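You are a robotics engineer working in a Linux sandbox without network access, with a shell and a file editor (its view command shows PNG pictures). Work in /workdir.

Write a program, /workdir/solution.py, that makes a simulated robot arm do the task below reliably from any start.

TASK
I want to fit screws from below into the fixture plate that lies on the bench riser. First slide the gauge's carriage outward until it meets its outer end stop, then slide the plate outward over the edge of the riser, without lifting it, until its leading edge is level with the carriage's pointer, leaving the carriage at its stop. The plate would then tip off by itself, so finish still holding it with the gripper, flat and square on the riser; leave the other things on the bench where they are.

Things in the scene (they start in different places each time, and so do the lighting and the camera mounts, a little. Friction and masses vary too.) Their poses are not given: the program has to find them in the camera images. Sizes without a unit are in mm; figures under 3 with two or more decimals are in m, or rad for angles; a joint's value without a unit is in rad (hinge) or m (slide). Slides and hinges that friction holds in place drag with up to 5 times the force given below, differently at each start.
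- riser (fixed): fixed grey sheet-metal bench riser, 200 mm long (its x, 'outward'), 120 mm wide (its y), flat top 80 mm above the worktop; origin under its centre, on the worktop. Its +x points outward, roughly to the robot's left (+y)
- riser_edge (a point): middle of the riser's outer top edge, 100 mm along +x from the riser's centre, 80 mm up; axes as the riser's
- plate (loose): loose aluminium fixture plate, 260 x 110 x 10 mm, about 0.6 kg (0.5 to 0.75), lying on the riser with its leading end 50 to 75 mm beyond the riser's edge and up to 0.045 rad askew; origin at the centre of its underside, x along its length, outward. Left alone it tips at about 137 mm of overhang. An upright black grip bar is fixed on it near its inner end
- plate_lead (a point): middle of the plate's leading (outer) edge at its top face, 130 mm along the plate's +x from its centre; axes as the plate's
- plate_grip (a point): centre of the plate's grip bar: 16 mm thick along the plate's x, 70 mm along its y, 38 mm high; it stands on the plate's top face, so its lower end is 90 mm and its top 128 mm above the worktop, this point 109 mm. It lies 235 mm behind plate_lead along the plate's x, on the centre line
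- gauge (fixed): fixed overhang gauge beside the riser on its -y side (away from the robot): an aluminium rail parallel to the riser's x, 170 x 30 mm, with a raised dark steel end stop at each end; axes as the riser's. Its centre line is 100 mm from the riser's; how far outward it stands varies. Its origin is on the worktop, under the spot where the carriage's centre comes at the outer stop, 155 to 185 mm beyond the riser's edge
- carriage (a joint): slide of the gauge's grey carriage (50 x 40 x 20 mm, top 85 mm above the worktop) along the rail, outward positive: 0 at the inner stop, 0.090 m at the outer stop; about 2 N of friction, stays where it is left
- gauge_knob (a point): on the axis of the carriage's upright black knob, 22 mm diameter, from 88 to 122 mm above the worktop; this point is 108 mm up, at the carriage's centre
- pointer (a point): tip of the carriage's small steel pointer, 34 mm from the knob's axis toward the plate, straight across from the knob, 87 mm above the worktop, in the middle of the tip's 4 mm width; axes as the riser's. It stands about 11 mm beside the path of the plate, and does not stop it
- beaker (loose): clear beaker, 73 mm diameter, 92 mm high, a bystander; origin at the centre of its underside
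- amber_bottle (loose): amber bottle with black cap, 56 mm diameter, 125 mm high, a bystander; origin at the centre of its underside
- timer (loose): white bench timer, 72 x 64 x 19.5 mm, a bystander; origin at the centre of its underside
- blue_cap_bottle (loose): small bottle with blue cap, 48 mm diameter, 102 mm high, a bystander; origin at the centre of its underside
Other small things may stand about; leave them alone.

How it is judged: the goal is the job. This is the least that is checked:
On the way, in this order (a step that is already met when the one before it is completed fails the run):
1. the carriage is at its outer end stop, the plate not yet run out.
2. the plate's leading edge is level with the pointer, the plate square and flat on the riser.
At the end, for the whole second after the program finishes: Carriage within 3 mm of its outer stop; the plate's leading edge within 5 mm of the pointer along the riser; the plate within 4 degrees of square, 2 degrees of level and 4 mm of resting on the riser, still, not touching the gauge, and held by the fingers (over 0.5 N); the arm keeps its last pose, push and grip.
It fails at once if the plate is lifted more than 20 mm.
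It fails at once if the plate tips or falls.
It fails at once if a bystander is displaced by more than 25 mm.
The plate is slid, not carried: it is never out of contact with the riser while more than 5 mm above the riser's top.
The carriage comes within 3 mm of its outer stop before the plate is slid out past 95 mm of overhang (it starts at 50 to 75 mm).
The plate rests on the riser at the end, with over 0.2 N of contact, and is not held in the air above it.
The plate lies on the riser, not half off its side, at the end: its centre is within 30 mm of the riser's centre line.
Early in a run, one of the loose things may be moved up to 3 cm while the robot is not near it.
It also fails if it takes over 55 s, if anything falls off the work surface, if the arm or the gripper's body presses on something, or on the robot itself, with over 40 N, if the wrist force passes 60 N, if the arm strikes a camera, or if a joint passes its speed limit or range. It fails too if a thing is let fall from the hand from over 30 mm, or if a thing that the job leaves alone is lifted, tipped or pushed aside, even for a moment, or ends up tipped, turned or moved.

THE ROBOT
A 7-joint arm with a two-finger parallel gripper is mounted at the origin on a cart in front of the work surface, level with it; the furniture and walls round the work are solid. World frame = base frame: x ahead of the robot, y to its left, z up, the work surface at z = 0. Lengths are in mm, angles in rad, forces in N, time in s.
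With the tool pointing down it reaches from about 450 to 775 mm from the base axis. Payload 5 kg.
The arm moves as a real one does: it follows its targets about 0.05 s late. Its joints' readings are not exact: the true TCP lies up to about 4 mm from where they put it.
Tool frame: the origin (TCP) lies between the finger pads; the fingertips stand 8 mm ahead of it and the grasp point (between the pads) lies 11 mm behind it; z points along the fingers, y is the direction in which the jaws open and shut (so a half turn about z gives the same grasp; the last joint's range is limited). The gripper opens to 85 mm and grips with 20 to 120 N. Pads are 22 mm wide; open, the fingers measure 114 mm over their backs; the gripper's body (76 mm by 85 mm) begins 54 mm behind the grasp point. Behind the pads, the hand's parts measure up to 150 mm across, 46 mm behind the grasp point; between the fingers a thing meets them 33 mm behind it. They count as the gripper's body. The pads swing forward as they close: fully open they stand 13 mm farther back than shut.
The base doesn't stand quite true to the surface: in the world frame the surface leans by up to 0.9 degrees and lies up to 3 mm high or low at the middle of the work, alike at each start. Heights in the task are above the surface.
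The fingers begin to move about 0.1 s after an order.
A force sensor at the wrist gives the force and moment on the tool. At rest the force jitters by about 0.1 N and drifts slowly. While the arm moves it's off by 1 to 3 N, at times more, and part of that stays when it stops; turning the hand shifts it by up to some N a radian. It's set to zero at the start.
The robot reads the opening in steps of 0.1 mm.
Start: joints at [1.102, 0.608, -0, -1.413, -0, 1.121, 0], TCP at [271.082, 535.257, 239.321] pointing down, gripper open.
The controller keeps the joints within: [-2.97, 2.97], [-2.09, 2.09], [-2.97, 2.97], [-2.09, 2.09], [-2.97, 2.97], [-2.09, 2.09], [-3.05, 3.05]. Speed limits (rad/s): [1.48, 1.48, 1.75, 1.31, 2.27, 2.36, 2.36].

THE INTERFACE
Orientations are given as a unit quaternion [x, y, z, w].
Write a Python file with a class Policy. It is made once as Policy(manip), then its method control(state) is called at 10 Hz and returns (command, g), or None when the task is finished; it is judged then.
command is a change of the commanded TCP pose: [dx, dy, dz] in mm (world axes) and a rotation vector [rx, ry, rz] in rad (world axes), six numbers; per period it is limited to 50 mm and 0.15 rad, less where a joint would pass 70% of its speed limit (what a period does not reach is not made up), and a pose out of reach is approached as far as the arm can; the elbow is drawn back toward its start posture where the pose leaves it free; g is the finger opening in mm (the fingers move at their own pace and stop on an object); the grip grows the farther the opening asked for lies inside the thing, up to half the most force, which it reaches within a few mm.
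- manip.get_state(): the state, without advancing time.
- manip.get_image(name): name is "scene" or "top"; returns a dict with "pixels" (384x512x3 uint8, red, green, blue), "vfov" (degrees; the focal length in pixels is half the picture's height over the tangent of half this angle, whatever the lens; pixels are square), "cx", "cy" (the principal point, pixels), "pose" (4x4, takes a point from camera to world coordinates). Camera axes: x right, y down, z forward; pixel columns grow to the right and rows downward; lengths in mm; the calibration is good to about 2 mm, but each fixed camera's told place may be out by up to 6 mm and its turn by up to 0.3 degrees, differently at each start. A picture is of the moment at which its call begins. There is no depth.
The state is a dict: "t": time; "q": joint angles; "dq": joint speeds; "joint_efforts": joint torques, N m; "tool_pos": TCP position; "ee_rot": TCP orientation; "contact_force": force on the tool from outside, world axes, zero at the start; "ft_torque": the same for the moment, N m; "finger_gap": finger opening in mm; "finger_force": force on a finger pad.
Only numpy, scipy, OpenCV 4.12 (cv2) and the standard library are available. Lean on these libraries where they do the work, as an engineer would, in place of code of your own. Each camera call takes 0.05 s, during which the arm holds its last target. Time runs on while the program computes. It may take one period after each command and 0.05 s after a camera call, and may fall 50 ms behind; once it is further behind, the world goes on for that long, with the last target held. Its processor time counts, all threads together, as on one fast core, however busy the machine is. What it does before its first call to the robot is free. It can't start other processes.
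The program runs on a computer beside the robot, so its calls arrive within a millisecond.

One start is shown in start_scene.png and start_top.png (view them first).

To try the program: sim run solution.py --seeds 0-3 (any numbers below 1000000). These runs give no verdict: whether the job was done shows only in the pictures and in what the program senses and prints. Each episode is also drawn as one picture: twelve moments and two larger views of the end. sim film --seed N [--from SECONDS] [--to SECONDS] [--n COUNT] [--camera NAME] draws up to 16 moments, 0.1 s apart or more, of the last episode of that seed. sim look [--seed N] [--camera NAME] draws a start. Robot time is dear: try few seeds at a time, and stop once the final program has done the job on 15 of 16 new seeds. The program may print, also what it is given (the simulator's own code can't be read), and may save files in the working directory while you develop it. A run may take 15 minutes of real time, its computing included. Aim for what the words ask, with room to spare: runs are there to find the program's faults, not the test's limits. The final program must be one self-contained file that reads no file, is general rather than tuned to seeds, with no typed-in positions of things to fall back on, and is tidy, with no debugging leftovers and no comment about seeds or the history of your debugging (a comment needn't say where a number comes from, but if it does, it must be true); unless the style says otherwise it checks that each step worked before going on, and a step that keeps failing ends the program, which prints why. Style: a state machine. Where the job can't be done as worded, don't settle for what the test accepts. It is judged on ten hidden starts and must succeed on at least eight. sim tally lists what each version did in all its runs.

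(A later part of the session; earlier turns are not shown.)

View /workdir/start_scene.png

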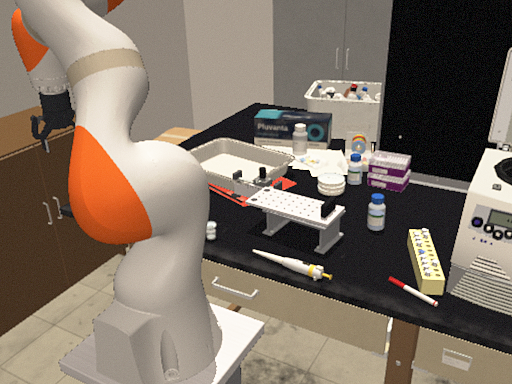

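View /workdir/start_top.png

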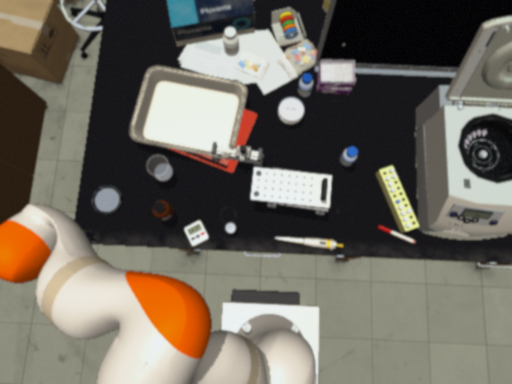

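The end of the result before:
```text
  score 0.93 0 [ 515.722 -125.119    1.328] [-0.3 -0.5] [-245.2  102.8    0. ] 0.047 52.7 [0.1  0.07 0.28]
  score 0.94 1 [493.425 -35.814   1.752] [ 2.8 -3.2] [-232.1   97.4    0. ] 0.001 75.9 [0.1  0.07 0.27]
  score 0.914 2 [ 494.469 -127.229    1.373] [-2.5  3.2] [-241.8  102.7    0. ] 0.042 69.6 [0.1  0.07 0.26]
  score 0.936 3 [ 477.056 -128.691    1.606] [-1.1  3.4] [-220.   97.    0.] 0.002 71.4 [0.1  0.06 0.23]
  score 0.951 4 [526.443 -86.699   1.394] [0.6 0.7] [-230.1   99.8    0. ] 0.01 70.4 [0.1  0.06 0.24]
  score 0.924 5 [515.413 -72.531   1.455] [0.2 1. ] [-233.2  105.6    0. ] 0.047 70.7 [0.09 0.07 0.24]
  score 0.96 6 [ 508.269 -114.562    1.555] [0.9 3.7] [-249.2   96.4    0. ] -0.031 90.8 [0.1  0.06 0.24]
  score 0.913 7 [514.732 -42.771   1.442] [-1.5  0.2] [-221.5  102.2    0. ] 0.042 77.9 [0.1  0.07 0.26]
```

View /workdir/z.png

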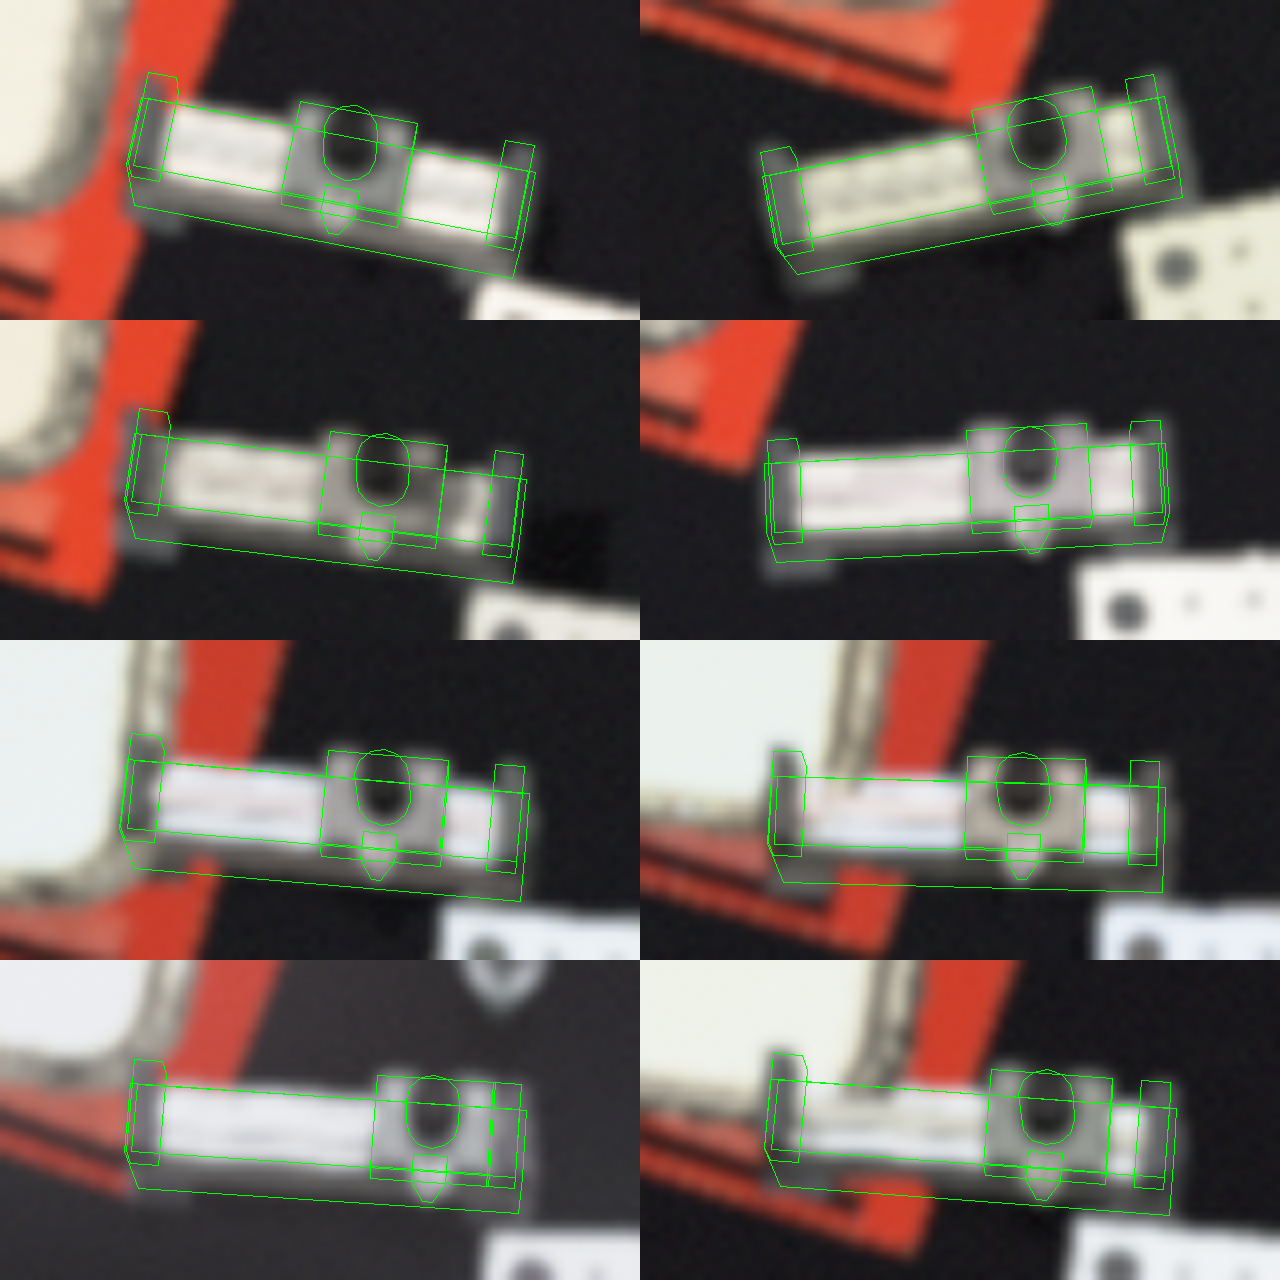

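```bash
cd /workdir; cat > motion_part.py <<'E'


# ------------------------------------------------------------------------- state machine

PERIOD = 0.1
UP = np.array([0.0, 0.0, 1.0])
TRAVEL_Z = 190.0            # TCP heights
KNOB_Z = 106.0
BAR_Z = 108.0
KNOB_OPENING = 52.0
BAR_OPENING = 56.0
PRESS = 8.0                 # how hard the plate is held down on the riser
FORCE_LIMIT = 40.0
GIVE = 0.02                 # mm yielded per period for each N of unwanted force
MAX_TRIES = 3


class StepFailed(Exception):
    """A step's check failed; retry names the state that can make up for it, if any."""

    def __init__(self, why, retry=None):
        super().__init__(why)
        self.retry = retry


def pointing_down(jaw_yaw):
    """The tool's orientation, fingers down, with the jaws closing along a heading."""
    along, across = axes(jaw_yaw)
    return Rotation.from_matrix(np.column_stack([across, along, -UP]))


def at_height(point, z):
    return np.array([point[0], point[1], z])


def capped(vector, length):
    return vector * min(1.0, length / (np.linalg.norm(vector) + 1e-9))


class Policy:
    """Each state is a generator: it yields a command per period and returns the next state."""

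    def __init__(self, manip):
        self.manip = manip
        self.robot = manip.get_state()
        self.lookout = self.tcp
        self.opening = KNOB_OPENING
        self.force_zero = np.zeros(3)
        self.failures = {}
        self.enter(self.survey)

    def enter(self, state):
        self.state = state
        self.running = state() if state else None

    def control(self, state):
        self.robot = state
        while self.state:
            try:
                return next(self.running), self.opening
            except StopIteration as done:
                self.enter(done.value)
            except StepFailed as failure:
                name = self.state.__name__
                self.failures[name] = self.failures.get(name, 0) + 1
                retry = failure.retry if self.failures[name] < MAX_TRIES else None
                print(f"{name}: {failure}; {'trying again' if retry else 'giving up'}")
                self.enter(retry)
        return None

    # Senses

    @property
    def tcp(self):
        return np.array(self.robot["tool_pos"], float)

    @property
    def force(self):
        return self.robot["contact_force"] - self.force_zero

    def look(self, camera):
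        return View([self.manip.get_image(camera) for _ in range(3)])

    def holding(self, width):
        return abs(self.robot["finger_gap"] - width) < 4 and self.robot["finger_force"] > 5

    # Moves

    def step(self, shift=(0, 0, 0), turn=(0, 0, 0)):
        yield np.concatenate([shift, turn])

    def wait(self, periods):
        for _ in range(periods):
            yield from self.step()

    def tare(self):
        yield from self.wait(3)
        self.force_zero = np.array(self.robot["contact_force"])

    def move(self, goal, jaw_yaw, speed=350.0, max_force=20.0):
        """Go straight to a pose through free space."""
        orientation = pointing_down(jaw_yaw)
        for n in range(80):
            shift = goal - self.tcp
            turn = (orientation * Rotation.from_quat(self.robot["ee_rot"]).inv()).as_rotvec()
            if np.linalg.norm(shift) < 0.7 and np.linalg.norm(turn) < 0.004:
                return
            if np.linalg.norm(self.force) > max_force:
                raise StepFailed("the hand met something on its way", self.withdraw)
            ramp = min(1.0, (n + 1) / 4)
            yield from self.step(capped(0.5 * shift, ramp * speed * PERIOD),
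                                 capped(0.5 * turn, ramp * 0.1))
        raise StepFailed("the arm can't reach its goal", self.withdraw)

    def descend(self, goal, jaw_yaw):
        yield from self.move(at_height(goal, TRAVEL_Z), jaw_yaw)
        yield from self.tare()
        yield from self.move(goal, jaw_yaw, speed=80.0, max_force=10.0)
        yield from self.tare()

    def grip(self, width):
        """Close gently, so that the thing slides to the middle of the jaws."""
        while self.opening > width - 8:
            self.opening -= 3
            yield from self.step()
        yield from self.wait(4)
        if not self.holding(width):
            raise StepFailed(f"the jaws closed to {self.robot['finger_gap']:.0f} mm "
                             f"instead of {width:.0f}", self.withdraw)

    # States

    def survey(self):
        """Find the plate and the gauge, and decide from the carriage what comes next."""
        yield from self.wait(1)
        top, scene = self.look("top"), self.look("scene")
        self.plate = fit_plate(top, search_plate(top))
        if self.plate is None:
            raise StepFailed("the plate isn't to be seen", self.survey)
        first = not hasattr(self, "gauge")
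        gauge = fit_gauge(top, gauge_beside(self.plate) if first else self.gauge.pose)
        if gauge is None:
            raise StepFailed("the gauge isn't to be seen", self.survey)
        self.gauge = gauge
        if first:
            self.yaw = gauge.pose[2]
            self.stop = None
            self.offset = np.zeros(3)
            from_scene = fit_plate(scene, self.plate, reach=20)
            if from_scene is not None:
                self.offset[:2] = fuse((top, scene), (self.plate, from_scene)) - self.plate[:2]
        if self.stop is None:
            return self.touch_knob
        if gauge.to_go > 3:
            raise StepFailed(f"the carriage is {gauge.to_go:.0f} mm short of its stop", self.touch_knob)
        return self.grip_bar

    def touch_knob(self):
        """Feel with one pad where the knob is across the rail."""
        _, across = axes(self.yaw)
        self.opening = KNOB_OPENING
        expected = at_height(self.gauge.knob + self.offset, KNOB_Z)
        yield from self.descend(expected, self.yaw + np.pi / 2)
        while self.force @ across > -3:
            if (self.tcp - expected) @ across > KNOB_OPENING - 2 * KNOB_RADIUS:
                raise StepFailed("the knob wasn't felt", self.withdraw)
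            yield from self.step(0.5 * across)
        knob = self.tcp - (self.robot["finger_gap"] / 2 - KNOB_RADIUS) * across
        self.offset += (knob - expected) @ across * across
        yield from self.move(knob, self.yaw + np.pi / 2, max_force=FORCE_LIMIT)
        yield from self.move(knob, self.yaw)
        return self.grip_knob

    def grip_knob(self):
        yield from self.tare()
        yield from self.grip(2 * KNOB_RADIUS)
        return self.run_carriage

    def run_carriage(self):
        along, across = axes(self.yaw)
        start = self.tcp
        drags = []
        while True:
            left = self.gauge.to_go - (self.tcp - start) @ along
            drag = -self.force @ along
            if drag > (np.median(drags) + 8 if len(drags) > 5 else 25):
                break
            if left < -20:
                raise StepFailed("no stop was felt", self.withdraw)
            drags.append(drag)
            sideways = self.force + drag * along
            pace = min(np.clip(0.4 * (left - 12), 0.5, 3.0), 0.5 * len(drags))
            yield from self.step(pace * along + GIVE * sideways)
        for _ in range(8):
            yield from self.step(GIVE * (self.force + 4 * along))
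        self.stop = self.tcp
        return self.withdraw

    def withdraw(self):
        """Let go, rise and clear the cameras' view."""
        self.opening = BAR_OPENING
        yield from self.wait(6)
        jaws = Rotation.from_quat(self.robot["ee_rot"]).apply((0, 1, 0))
        yield from self.move(at_height(self.tcp, TRAVEL_Z), np.arctan2(jaws[1], jaws[0]), max_force=np.inf)
        yield from self.move(self.lookout, self.yaw)
        return self.survey

    def grip_bar(self):
        yield from self.descend(to_world(self.plate, (BAR_X, 0, BAR_Z)) + self.offset, self.plate[2])
        yield from self.grip(16)
        for _ in range(10):
            yield from self.step(GIVE * (self.force[2] - PRESS) * UP)
        return self.run_plate

    def slide(self, goal, yaw):
        orientation = pointing_down(yaw)
        for n in range(150):
            shift = at_height(goal - self.tcp, 0)
            turn = (orientation * Rotation.from_quat(self.robot["ee_rot"]).inv()).as_rotvec() * UP
            if np.linalg.norm(shift) < 0.2 and np.linalg.norm(turn) < 0.002:
                return
            if np.linalg.norm(self.force) > FORCE_LIMIT:
                raise StepFailed("the plate is stuck")
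            yield from self.step(capped(0.4 * shift, min(2.5, 0.5 * (n + 1))) + GIVE * (self.force[2] - PRESS) * UP,
                                 capped(0.4 * turn, 0.01))

    def run_plate(self):
        along, across = axes(self.yaw)
        goal = self.stop + GAUGE_TO_RISER * across - (PLATE_LEAD - BAR_X) * along
        yield from self.slide(self.tcp + (goal - self.tcp) @ across * across, self.yaw)
        yield from self.slide(goal, self.yaw)
        return self.check_plate

    def check_plate(self):
        yield from self.wait(3)
        top = self.look("top")
        gauge = self.gauge
        plate = fit_plate(top, np.array([*to_world(gauge.pose, (-PLATE_LEAD, GAUGE_TO_RISER, 0))[:2], self.yaw]), from_x=20.0)
        print("final", to_local((*gauge.knob[:2], self.yaw), to_world(plate, (PLATE_LEAD, 0, 0))), plate[2] - self.yaw, fit_gauge(top, gauge.pose))
E
cat > log_part.py <<'E'


import pickle as _pk, os as _os
_Base = Policy
class Policy(_Base):
    def __init__(s, m):
        s.L=[]; s.V=[]; super().__init__(m)
    def enter(s, st):
        g=getattr(s,'gauge',None)
        print(f"[{s.robot['t']:.1f}] -> {st.__name__ if st else None}", s.tcp.round(1), 'F',s.force.round(1), *( (g.pose.round(3), round(g.to_go,1), 'off', s.offset.round(1), 'plate', s.plate.round(3)) if g and st and st.__name__ in('touch_knob','grip_bar') else ()))
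        super().enter(st)
    def look(s,c):
        v=super().look(c); s.V.append((s.robot['t'],c,dict(v.__dict__))); return v
    def control(s, st):
        r=super().control(st)
        s.L.append(dict(st,name=s.state.__name__ if s.state else 'end',fz=s.force_zero.copy(),cmd=None if r is None else r[0],g=s.opening))
        if r is None:
            k=len([f for f in _os.listdir('/workdir/data') if f.startswith('r')]); fn=f'/workdir/data/r{k}_{int(s.V[0][2]["origin"][0]*100)}.pkl'
            _pk.dump(dict(L=s.L,V=s.V,yaw=s.yaw,end={c:s.manip.get_image(c) for c in('top','scene')}),open(fn,'wb')); print(fn)
        return r
E
cat > pl.py <<'E'
import pickle,sys,numpy as np
from scipy.spatial.transform import Rotation as R
np.set_printoptions(suppress=True,linewidth=200,floatmode='fixed')
d=pickle.load(open(sys.argv[1],'rb'));y=d['yaw'];M=np.array([[np.cos(y),np.sin(y),0],[-np.sin(y),np.cos(y),0],[0,0,1]])
f=lambda v,n:' '.join(f'{x:7.{n}f}' for x in v)
tz=np.zeros(3);last=np.zeros(3)
for l in d['L']:
    if (l['fz']!=last).any():tz=l['ft_torque'];last=l['fz']
    if l['tool_pos'][2]<115 and (len(sys.argv)<3 or l['name'] in sys.argv[2:]):print(f"{l['t']:5.1f} {l['name'][:9]:9}",f(M@l['tool_pos'],2),'|',f(M@(l['contact_force']-l['fz']),1),'|',f(M@(l['ft_torque']-tz),2),'|',f([l['finger_gap'],l['finger_force']],1),f((M@R.from_quat(l['ee_rot']).apply([0,0,1000]))[:2],1))
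E
cat vision_part.py motion_part.py log_part.py > dev.py; sim run dev.py --seeds 0; python3 pl.py data/r0_*
```

```text
seed 0: ran (47.63 s, 0.33 s of it while the program computed)
  peaks (forces smoothed over 0.04 s; joint_speed as a share of its limit): {'wrist_N': 14.38, 'joint_speed': 0.71}
  printed:
    [0.0] -> survey [271.1 535.3 239.3] F [0. 0. 0.]
    [0.1] -> touch_knob [271.1 535.3 239.3] F [-0.  -0.1  0.1] [664.402  95.331   1.374] 52.6 off [-0.3 -0.5  0. ] plate [ 515.71  -125.106    1.328]
    [12.5] -> grip_knob [649.4  44.5 105.5] F [-0.7  0.8  0. ]
    [14.5] -> run_carriage [649.5  43.9 105.9] F [-4.2 -4.7  8.5]
    [19.3] -> withdraw [659.5  93.4 106.5] F [-0.7 -6.4 -0.3]
    withdraw: the arm can't reach its goal; trying again
    [28.8] -> withdraw [292.1 342.8 247.5] F [-0.4 -0.2 -0. ]
    withdraw: the arm can't reach its goal; trying again
    [37.4] -> withdraw [292.7 336.5 191.1] F [ 0.  -0.1  0.3]
    withdraw: the arm can't reach its goal; giving up
    [46.2] -> None [292.  343.  247.5] F [-0.3 -0.   0.1]
    /workdir/data/r0_26790.pkl
seed 0 drawn, picture: /workdir/pics/film_9_0.png
1 run
  5.7 touch_kno  170.06 -632.76  110.76 |    -0.6    -0.5     0.3 |   -0.01   -0.01    0.01 |    52.0     0.0    -0.0     0.2
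  5.8 touch_kno  170.05 -632.73  106.71 |    -0.4    -0.1    -0.2 |    0.00   -0.01    0.00 |    52.0     0.0    -0.1     0.3
  5.9 touch_kno  170.07 -632.80  105.48 |    -0.2    -0.3     0.1 |   -0.01   -0.01   -0.01 |    52.0     0.0     0.0     0.1
  6.0 touch_kno  170.08 -632.88  105.39 |    -0.2    -0.2     0.1 |   -0.01   -0.01   -0.00 |    52.0     0.0     0.0    -0.2
  6.1 touch_kno  170.09 -632.90  105.42 |    -0.3    -0.1     0.1 |   -0.01   -0.00   -0.00 |    52.0     0.0     0.1    -0.2
  6.2 touch_kno  170.09 -632.89  105.43 |     0.0     0.0     0.0 |    0.00    0.00    0.00 |    52.0     0.0     0.1    -0.2
  6.3 touch_kno  170.08 -632.63  105.42 |    -0.2    -0.1     0.4 |   -0.00   -0.01    0.01 |    52.0     0.0     0.1    -0.2
  6.4 touch_kno  170.09 -632.12  105.42 |    -0.1     0.0    -0.0 |    0.00   -0.00    0.01 |    52.0     0.0     0.1    -0.2
  6.5 touch_kno  170.09 -631.63  105.43 |    -0.1     0.0     0.1 |    0.00    0.00    0.01 |    52.0     0.0     0.1    -0.2
  6.6 touch_kno  170.09 -631.12  105.42 |    -0.0     0.2     0.3 |    0.01    0.00    0.01 |    52.0     0.0     0.1    -0.2
  6.7 touch_kno  170.09 -630.62  105.42 |     0.0    -0.3     0.4 |   -0.00   -0.00    0.00 |    52.0     0.0     0.1    -0.2
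  6.8 touch_kno  170.09 -630.12  105.42 |     0.1    -0.2     0.3 |    0.01    0.00    0.01 |    52.0     0.0     0.1    -0.2
  6.9 touch_kno  170.09 -629.62  105.43 |     0.3     0.1     0.1 |    0.00   -0.01    0.00 |    52.0     0.0     0.1    -0.2
  7.0 touch_kno  170.09 -629.12  105.42 |     0.0    -0.1     0.1 |   -0.00   -0.00    0.01 |    52.0     0.0     0.1    -0.2
  7.1 touch_kno  170.09 -628.62  105.43 |    -0.2     0.1     0.3 |    0.00   -0.01    0.01 |    52.0     0.0     0.1    -0.2
  7.2 touch_kno  170.09 -628.12  105.43 |     0.1    -0.0     0.2 |    0.00   -0.00    0.01 |    52.0     0.0     0.1    -0.2
  7.3 touch_kno  170.09 -627.62  105.43 |     0.2    -0.3     0.2 |    0.01   -0.00    0.01 |    52.0     0.0     0.1    -0.2
  7.4 touch_kno  170.09 -627.13  105.43 |     0.0     0.0    -0.0 |    0.00   -0.00    0.00 |    52.0     0.0     0.1    -0.2
  7.5 touch_kno  170.09 -626.62  105.42 |     0.1    -0.2     0.1 |   -0.00   -0.00    0.01 |    52.0     0.0     0.1    -0.2
  7.6 touch_kno  170.09 -626.12  105.43 |     0.1    -0.1    -0.2 |   -0.01   -0.00    0.01 |    52.0     0.0     0.1    -0.2
  7.7 touch_kno  170.09 -625.62  105.42 |    -0.0    -0.0     0.2 |   -0.00   -0.01    0.01 |    52.0     0.0     0.1    -0.2
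  7.8 touch_kno  170.09 -625.13  105.43 |     0.1    -0.2     0.0 |   -0.01   -0.00    0.01 |    52.0     0.0     0.1    -0.2
  7.9 touch_kno  170.09 -624.62  105.42 |     0.3    -0.2     0.3 |   -0.00   -0.00    0.01 |    52.0     0.0     0.1    -0.2
  8.0 touch_kno  170.09 -624.12  105.43 |    -0.1    -0.3     0.2 |    0.00   -0.00    0.00 |    52.0     0.0     0.1    -0.2
  8.1 touch_kno  170.09 -623.63  105.42 |     0.1    -0.1     0.2 |   -0.00   -0.00   -0.00 |    52.0     0.0     0.1    -0.2
  8.2 touch_kno  170.09 -623.12  105.43 |    -0.1    -0.2     0.4 |   -0.01   -0.00   -0.00 |    52.0     0.0     0.1    -0.2
  8.3 touch_kno  170.09 -622.62  105.42 |    -0.4    -0.2     0.3 |    0.01    0.00    0.01 |    52.0     0.0     0.1    -0.2
  8.4 touch_kno  170.09 -622.12  105.43 |    -0.1    -0.2     0.2 |    0.01    0.00    0.01 |    52.0     0.0     0.1    -0.2
  8.5 touch_kno  170.09 -621.63  105.43 |     0.0     0.1     0.2 |    0.00   -0.00   -0.00 |    52.0     0.0     0.1    -0.2
  8.6 touch_kno  170.09 -621.12  105.42 |    -0.3    -0.3     0.1 |   -0.00    0.00    0.01 |    52.0     0.0     0.1    -0.2
  8.7 touch_kno  170.09 -620.62  105.42 |     0.0    -0.3     0.2 |    0.00   -0.01    0.01 |    52.0     0.0     0.1    -0.2
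  8.8 touch_kno  170.09 -620.13  105.43 |    -0.0    -0.1     0.1 |    0.00    0.00    0.01 |    52.0     0.0     0.1    -0.2
  8.9 touch_kno  170.09 -619.63  105.43 |    -0.1    -0.1     0.4 |    0.01    0.01    0.00 |    52.0     0.0     0.1    -0.2
  9.0 touch_kno  170.09 -619.13  105.43 |    -0.1    -0.1     0.4 |   -0.00    0.00    0.00 |    52.0     0.0     0.1    -0.2
  9.1 touch_kno  170.09 -618.62  105.43 |     0.0    -0.0     0.4 |    0.01    0.01    0.01 |    52.0     0.0     0.1    -0.2
  9.2 touch_kno  170.09 -618.13  105.43 |    -0.3    -0.0     0.1 |    0.00    0.00    0.01 |    52.0     0.0     0.1    -0.2
  9.3 touch_kno  170.09 -617.62  105.43 |     0.0    -0.1     0.2 |   -0.01    0.00    0.00 |    52.0     0.0     0.1    -0.2
  9.4 touch_kno  170.09 -617.13  105.43 |    -0.0    -0.1     0.4 |    0.01   -0.00    0.01 |    52.0     0.0     0.1    -0.2
  9.5 touch_kno  170.09 -616.62  105.43 |    -0.0    -0.3     0.1 |   -0.01    0.00   -0.00 |    52.0     0.0     0.1    -0.2
  9.6 touch_kno  170.09 -616.13  105.43 |     0.1    -0.3     0.5 |    0.01    0.00    0.00 |    52.0     0.0     0.1    -0.2
  9.7 touch_kno  170.09 -615.63  105.43 |    -0.2     0.0    -0.0 |    0.00    0.01    0.01 |    52.0     0.0     0.1    -0.2
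  9.8 touch_kno  170.09 -615.13  105.43 |    -0.2    -0.3     0.1 |   -0.00    0.00    0.01 |    52.0     0.0     0.1    -0.2
  9.9 touch_kno  170.09 -614.62  105.43 |    -0.1    -0.4     0.2 |   -0.01    0.01    0.01 |    52.0     0.0     0.1    -0.2
 10.0 touch_kno  170.09 -614.12  105.43 |    -0.1    -0.1    -0.2 |    0.00    0.01    0.01 |    52.0     0.0     0.1    -0.2
 10.1 touch_kno  170.09 -613.63  105.43 |     0.2    -0.2     0.1 |   -0.01   -0.00    0.01 |    52.0     0.0     0.1    -0.2
 10.2 touch_kno  170.09 -613.26  105.45 |     0.2    -3.3    -1.1 |   -0.62   -0.01    0.02 |    52.0     1.7     0.1    -0.6
 10.3 touch_kno  170.16 -616.79  105.48 |     0.1     0.3     0.4 |    0.02   -0.01    0.00 |    52.0     0.0     0.0     0.1
 10.4 touch_kno  170.08 -623.52  105.44 |     0.0    -0.4     0.3 |   -0.00    0.00   -0.00 |    52.0     0.0     0.0    -0.0
 10.5 touch_kno  170.03 -627.49  105.39 |    -0.1    -0.1     0.2 |   -0.01    0.00    0.00 |    52.0     0.0    -0.0    -0.1
 10.6 touch_kno  170.05 -628.76  105.40 |    -0.1    -0.0     0.4 |    0.00   -0.01    0.01 |    52.0     0.0    -0.0     0.0
 10.7 touch_kno  170.10 -628.78  105.44 |    -0.3    -0.0     0.3 |    0.01    0.01    0.02 |    52.0     0.0     0.0     0.0
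 10.8 touch_kno  170.09 -628.50  105.47 |    -0.6     0.0     0.2 |    0.00    0.00    0.01 |    52.0     0.0     0.0     0.1
 10.9 touch_kno  170.08 -628.30  105.47 |    -0.4    -0.1    -0.2 |    0.00    0.01    0.01 |    52.0     0.0     0.0     0.1
 11.0 touch_kno  170.08 -628.23  105.46 |    -0.4    -0.0     0.5 |    0.00    0.00    0.02 |    52.0     0.0     0.0     0.1
 11.1 touch_kno  170.10 -628.23  105.45 |    -0.4     0.4     0.2 |    0.02    0.01    0.00 |    52.0     0.0    -0.0     0.1
 11.2 touch_kno  170.11 -628.24  105.45 |     0.1     0.2     0.3 |    0.01    0.00    0.01 |    52.0     0.0    -0.0     0.1
 11.3 touch_kno  170.10 -628.26  105.46 |    -0.4     0.9     0.1 |    0.02    0.00    0.00 |    52.0     0.0    -0.0     0.1
 11.4 touch_kno  170.09 -628.26  105.46 |    -0.7     0.1    -0.6 |    0.01    0.00    0.01 |    52.0     0.0    -0.0     0.1
 11.5 touch_kno  170.09 -628.26  105.46 |    -0.2     0.6    -0.1 |    0.02    0.00    0.01 |    52.0     0.0    -0.0     0.1
 11.6 touch_kno  170.09 -628.26  105.45 |    -0.3     0.8     0.7 |    0.02   -0.00    0.00 |    52.0     0.0    -0.0     0.0
 11.7 touch_kno  170.09 -628.26  105.45 |    -0.3     0.4     0.7 |    0.03    0.00    0.02 |    52.0     0.0    -0.0     0.0
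 11.8 touch_kno  170.09 -628.26  105.45 |    -0.2     1.0     0.5 |    0.02   -0.01    0.01 |    52.0     0.0    -0.0     0.0
 11.9 touch_kno  170.09 -628.26  105.46 |    -0.3     0.4     0.5 |    0.03   -0.01    0.01 |    52.0     0.0    -0.0     0.0
 12.0 touch_kno  170.07 -628.26  105.45 |    -0.3     0.7    -0.2 |    0.03   -0.00    0.01 |    52.0     0.0    -0.0     0.0
 12.1 touch_kno  170.03 -628.25  105.43 |    -0.1     0.3     0.1 |    0.03   -0.01    0.02 |    52.0     0.0     0.0     0.1
 12.2 touch_kno  169.56 -627.87  104.92 |    -0.4     1.1    -0.4 |    0.05    0.04    0.01 |    52.0     0.0    -0.3     1.9
 12.3 touch_kno  169.62 -627.68  104.67 |     0.1     1.1    -0.6 |    0.04    0.03    0.01 |    52.0     0.0    -0.6     2.5
 12.4 touch_kno  170.04 -627.91  104.97 |     0.5     1.0    -0.5 |    0.03    0.00    0.01 |    52.0     0.0    -0.6     1.2
 12.5 grip_knob  170.38 -628.28  105.46 |     0.7     0.9     0.0 |    0.03   -0.02    0.02 |    52.0     0.0    -0.3    -0.4
 12.6 grip_knob  170.33 -628.38  105.58 |     0.5     0.7     0.2 |    0.03   -0.03    0.01 |    52.0     0.0    -0.1    -0.7
 12.7 grip_knob  170.24 -628.40  105.63 |     0.7     0.9     0.3 |    0.03   -0.02    0.01 |    52.0     0.0    -0.0    -0.7
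 12.8 grip_knob  170.21 -628.41  105.65 |     0.0     0.0     0.0 |    0.00    0.00    0.00 |    52.0     0.0     0.0    -0.7
 12.9 grip_knob  170.22 -628.41  105.65 |    -0.1     0.1    -0.0 |   -0.00   -0.01    0.01 |    52.0     0.0     0.1    -0.7
 13.0 grip_knob  170.22 -628.42  105.66 |    -0.3     0.0    -0.0 |   -0.00   -0.00    0.01 |    49.1     0.0     0.1    -0.7
 13.1 grip_knob  170.22 -628.42  105.66 |    -0.1     0.0     0.0 |   -0.00   -0.01    0.00 |    46.0     0.0     0.1    -0.7
 13.2 grip_knob  170.22 -628.41  105.65 |    -0.3     0.2     0.1 |   -0.00   -0.01   -0.00 |    43.1     0.0     0.1    -0.7
 13.3 grip_knob  170.22 -628.41  105.65 |    -0.2     0.1    -0.1 |   -0.00   -0.00    0.00 |    40.0     0.0     0.1    -0.7
 13.4 grip_knob  170.22 -628.41  105.65 |    -0.1     0.0     0.0 |   -0.00   -0.00   -0.00 |    37.0     0.0     0.1    -0.7
 13.5 grip_knob  170.22 -628.41  105.65 |    -0.3    -0.1     0.2 |   -0.01   -0.00    0.00 |    34.0     0.0     0.1    -0.7
 13.6 grip_knob  170.22 -628.41  105.65 |    -0.2     0.1     0.0 |   -0.01   -0.00   -0.01 |    31.0     0.0     0.1    -0.7
 13.7 grip_knob  170.22 -628.41  105.65 |    -0.3     0.3     0.1 |   -0.00   -0.01   -0.00 |    28.0     0.0     0.1    -0.7
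 13.8 grip_knob  170.22 -628.41  105.65 |    -0.0     0.0     0.2 |    0.00   -0.01    0.00 |    25.0     0.0     0.1    -0.7
 13.9 grip_knob  169.82 -628.45  105.73 |    -4.8     1.1     3.1 |    0.21    0.93   -0.02 |    22.0     2.3    -0.4    -0.7
 14.0 grip_knob  169.80 -628.47  105.90 |    -5.4     3.1     8.5 |    0.59    0.99   -0.03 |    20.5    58.6    -0.3    -0.7
 14.1 grip_knob  169.80 -628.47  105.90 |    -5.4     3.2     8.3 |    0.59    0.99   -0.03 |    20.5    58.6    -0.3    -0.7
 14.2 grip_knob  169.80 -628.47  105.90 |    -5.2     3.1     8.3 |    0.59    0.99   -0.03 |    20.5    58.6    -0.3    -0.7
 14.3 grip_knob  169.80 -628.47  105.90 |    -5.2     2.9     8.3 |    0.58    0.98   -0.03 |    20.5    58.6    -0.3    -0.7
 14.4 grip_knob  169.81 -628.47  105.90 |    -5.3     3.0     8.2 |    0.58    0.99   -0.03 |    20.5    58.6    -0.3    -0.7
 14.5 run_carri  169.80 -628.48  105.90 |    -5.4     3.2     8.5 |    0.58    1.00   -0.03 |    20.5    58.6    -0.3    -0.7
 14.6 run_carri  170.00 -628.45  105.94 |    -6.3     1.9     4.9 |    0.36    1.09   -0.03 |    20.5    58.4    -0.4    -0.7
 14.7 run_carri  170.72 -628.42  105.98 |    -6.3     0.6     2.3 |    0.07    1.09   -0.03 |    20.5    58.5    -0.5    -0.8
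 14.8 run_carri  171.98 -628.41  106.00 |    -6.2     0.1     1.4 |   -0.03    1.10   -0.03 |    20.4    58.5    -0.5    -0.8
 14.9 run_carri  173.74 -628.42  106.02 |    -6.5    -0.5     0.7 |   -0.08    1.10   -0.04 |    20.4    58.5    -0.5    -0.9
 15.0 run_carri  176.00 -628.42  106.04 |    -6.6    -0.1     1.0 |   -0.07    1.10   -0.05 |    20.4    58.6    -0.5    -0.9
 15.1 run_carri  178.77 -628.43  106.06 |    -6.4     0.2     1.3 |   -0.06    1.12   -0.04 |    20.4    58.6    -0.6    -0.8
 15.2 run_carri  181.80 -628.43  106.09 |    -6.3    -0.2     1.5 |   -0.07    1.13   -0.05 |    20.4    58.5    -0.5    -0.9
 15.3 run_carri  184.81 -628.44  106.12 |    -6.4    -0.2     0.9 |   -0.10    1.11   -0.04 |    20.4    58.5    -0.5    -0.9
 15.4 run_carri  187.80 -628.45  106.14 |    -6.4    -0.7     1.4 |   -0.10    1.12   -0.05 |    20.4    58.5    -0.6    -0.9
 15.5 run_carri  190.80 -628.46  106.16 |    -6.6    -0.1     1.1 |   -0.09    1.12   -0.06 |    20.4    58.5    -0.6    -0.9
 15.6 run_carri  193.81 -628.46  106.19 |    -6.1    -0.9     1.4 |   -0.09    1.13   -0.05 |    20.4    58.5    -0.6    -0.9
 15.7 run_carri  196.80 -628.47  106.22 |    -6.3    -0.6     1.5 |   -0.08    1.12   -0.05 |    20.4    58.5    -0.5    -0.9
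 15.8 run_carri  199.80 -628.49  106.24 |    -6.3    -0.2     1.2 |   -0.07    1.13   -0.06 |    20.4    58.5    -0.6    -0.9
 15.9 run_carri  202.80 -628.49  106.27 |    -6.2    -0.4     0.9 |   -0.07    1.12   -0.06 |    20.4    58.5    -0.6    -0.9
 16.0 run_carri  205.80 -628.51  106.29 |    -6.7    -0.5     1.7 |   -0.08    1.13   -0.05 |    20.4    58.5    -0.6    -0.9
 16.1 run_carri  208.25 -628.51  106.32 |    -6.2    -0.5     1.3 |   -0.08    1.11   -0.06 |    20.4    58.5    -0.5    -0.9
 16.2 run_carri  209.57 -628.52  106.33 |    -6.2    -0.5     1.1 |   -0.10    1.10   -0.05 |    20.4    58.5    -0.5    -0.9
 16.3 run_carri  210.20 -628.52  106.34 |    -6.3    -0.2     0.9 |   -0.10    1.10   -0.04 |    20.4    58.6    -0.6    -0.9
 16.4 run_carri  210.68 -628.52  106.35 |    -6.3    -0.3     0.5 |   -0.11    1.09   -0.04 |    20.4    58.6    -0.6    -0.9
 16.5 run_carri  211.17 -628.52  106.36 |    -6.0    -0.3     0.4 |   -0.11    1.10   -0.04 |    20.4    58.6    -0.6    -0.9
 16.6 run_carri  211.67 -628.53  106.37 |    -6.2    -0.4     0.1 |   -0.10    1.09   -0.04 |    20.4    58.6    -0.6    -0.8
 16.7 run_carri  212.17 -628.53  106.37 |    -6.0    -0.3     0.1 |   -0.10    1.10   -0.04 |    20.4    58.6    -0.6    -0.8
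 16.8 run_carri  212.67 -628.53  106.37 |    -6.2    -0.3     0.4 |   -0.08    1.10   -0.04 |    20.4    58.6    -0.6    -0.8
 16.9 run_carri  213.17 -628.54  106.38 |    -6.3    -0.4     0.3 |   -0.08    1.11   -0.04 |    20.4    58.6    -0.6    -0.8
 17.0 run_carri  213.67 -628.54  106.38 |    -6.4    -0.1     0.4 |   -0.05    1.10   -0.04 |    20.4    58.6    -0.6    -0.8
 17.1 run_carri  214.17 -628.54  106.39 |    -6.3    -0.2     0.5 |   -0.05    1.10   -0.05 |    20.4    58.6    -0.6    -0.8
 17.2 run_carri  214.67 -628.54  106.40 |    -6.4    -0.3     0.2 |   -0.06    1.11   -0.05 |    20.4    58.6    -0.6    -0.8
 17.3 run_carri  215.17 -628.55  106.40 |    -6.3    -0.0    -0.1 |   -0.06    1.11   -0.04 |    20.4    58.6    -0.6    -0.8
 17.4 run_carri  215.67 -628.55  106.40 |    -6.4    -0.0     0.2 |   -0.05    1.10   -0.05 |    20.4    58.6    -0.6    -0.8
 17.5 run_carri  216.17 -628.55  106.41 |    -6.3     0.1     0.3 |   -0.05    1.09   -0.05 |    20.4    58.6    -0.6    -0.8
 17.6 run_carri  216.67 -628.55  106.41 |    -6.4    -0.1     0.1 |   -0.05    1.10   -0.05 |    20.4    58.6    -0.6    -0.8
 17.7 run_carri  217.17 -628.55  106.42 |    -6.3     0.3     0.1 |   -0.05    1.09   -0.06 |    20.4    58.6    -0.6    -0.8
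 17.8 run_carri  217.67 -628.55  106.42 |    -6.4    -0.3     0.3 |   -0.05    1.09   -0.05 |    20.4    58.6    -0.6    -0.8
 17.9 run_carri  218.17 -628.55  106.42 |    -6.1    -0.0     0.3 |   -0.06    1.09   -0.06 |    20.4    58.6    -0.6    -0.8
 18.0 run_carri  218.67 -628.56  106.43 |    -6.2    -0.3     0.6 |   -0.07    1.09   -0.05 |    20.4    58.6    -0.6    -0.8
 18.1 run_carri  219.17 -628.56  106.44 |    -6.1    -0.2     0.3 |   -0.06    1.10   -0.05 |    20.4    58.6    -0.6    -0.8
 18.2 run_carri  219.67 -628.56  106.44 |    -6.6    -0.2     0.2 |   -0.06    1.09   -0.06 |    20.4    58.6    -0.6    -0.8
 18.3 run_carri  220.17 -628.56  106.45 |    -6.4    -0.3     0.3 |   -0.06    1.10   -0.06 |    20.4    58.6    -0.6    -0.8
 18.4 run_carri  220.51 -628.57  106.45 |   -10.0     0.4     0.9 |    0.04    1.83   -0.04 |    20.4    58.6    -0.8    -0.8
 18.5 run_carri  220.64 -628.58  106.45 |   -14.5     0.9     1.3 |    0.16    2.71   -0.03 |    20.4    58.8    -1.2    -0.7
 18.6 run_carri  220.62 -628.57  106.45 |   -13.5     0.7     0.4 |    0.11    2.54   -0.01 |    20.4    58.8    -1.4    -0.7
 18.7 run_carri  220.48 -628.61  106.46 |   -12.2    -0.2    -0.1 |   -0.08    2.38   -0.03 |    20.4    58.6    -1.3    -0.8
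 18.8 run_carri  220.43 -628.61  106.46 |   -11.1    -0.9    -0.6 |   -0.19    2.11   -0.03 |    20.4    58.6    -1.2    -0.9
 18.9 run_carri  220.40 -628.62  106.46 |    -9.8    -0.7    -0.5 |   -0.20    1.85   -0.04 |    20.4    58.6    -1.0    -0.9
 19.0 run_carri  220.37 -628.62  106.46 |    -8.8    -0.8    -0.5 |   -0.18    1.64   -0.05 |    20.4    58.7    -0.9    -0.9
 19.1 run_carri  220.35 -628.62  106.46 |    -8.0    -0.8    -0.1 |   -0.16    1.47   -0.04 |    20.4    58.7    -0.8    -0.9
 19.2 run_carri  220.33 -628.63  106.46 |    -7.2    -0.7     0.0 |   -0.13    1.32   -0.05 |    20.4    58.7    -0.7    -0.9
 19.3 withdraw   220.31 -628.63  106.45 |    -6.4    -0.5    -0.3 |   -0.12    1.21   -0.05 |    20.4    58.7    -0.6    -0.8
 19.4 withdraw   220.31 -628.63  106.46 |    -6.4    -0.5    -0.1 |   -0.13    1.19   -0.05 |    20.4    58.7    -0.6    -0.8
 19.5 withdraw   220.80 -628.52  106.44 |    -0.3    -0.2     0.1 |    0.00   -0.01   -0.01 |    33.7     0.0    -0.0    -0.6
 19.6 withdraw   220.85 -628.52  106.47 |    -0.1    -0.1     0.1 |   -0.01    0.00   -0.00 |    48.6     0.0     0.1    -0.7
 19.7 withdraw   220.86 -628.52  106.47 |    -0.2    -0.0     0.1 |   -0.00   -0.01   -0.00 |    56.0     0.0     0.1    -0.7
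 19.8 withdraw   220.86 -628.52  106.47 |    -0.2     0.1     0.1 |   -0.00    0.00   -0.00 |    56.0     0.0     0.1    -0.7
 19.9 withdraw   220.86 -628.52  106.47 |    -0.2    -0.1     0.1 |   -0.00   -0.01    0.00 |    56.0     0.0     0.1    -0.7
 20.0 withdraw   220.84 -628.33  110.86 |    -0.3     0.2    -0.5 |    0.01   -0.00   -0.00 |    56.0     0.0    -0.0     0.1
```

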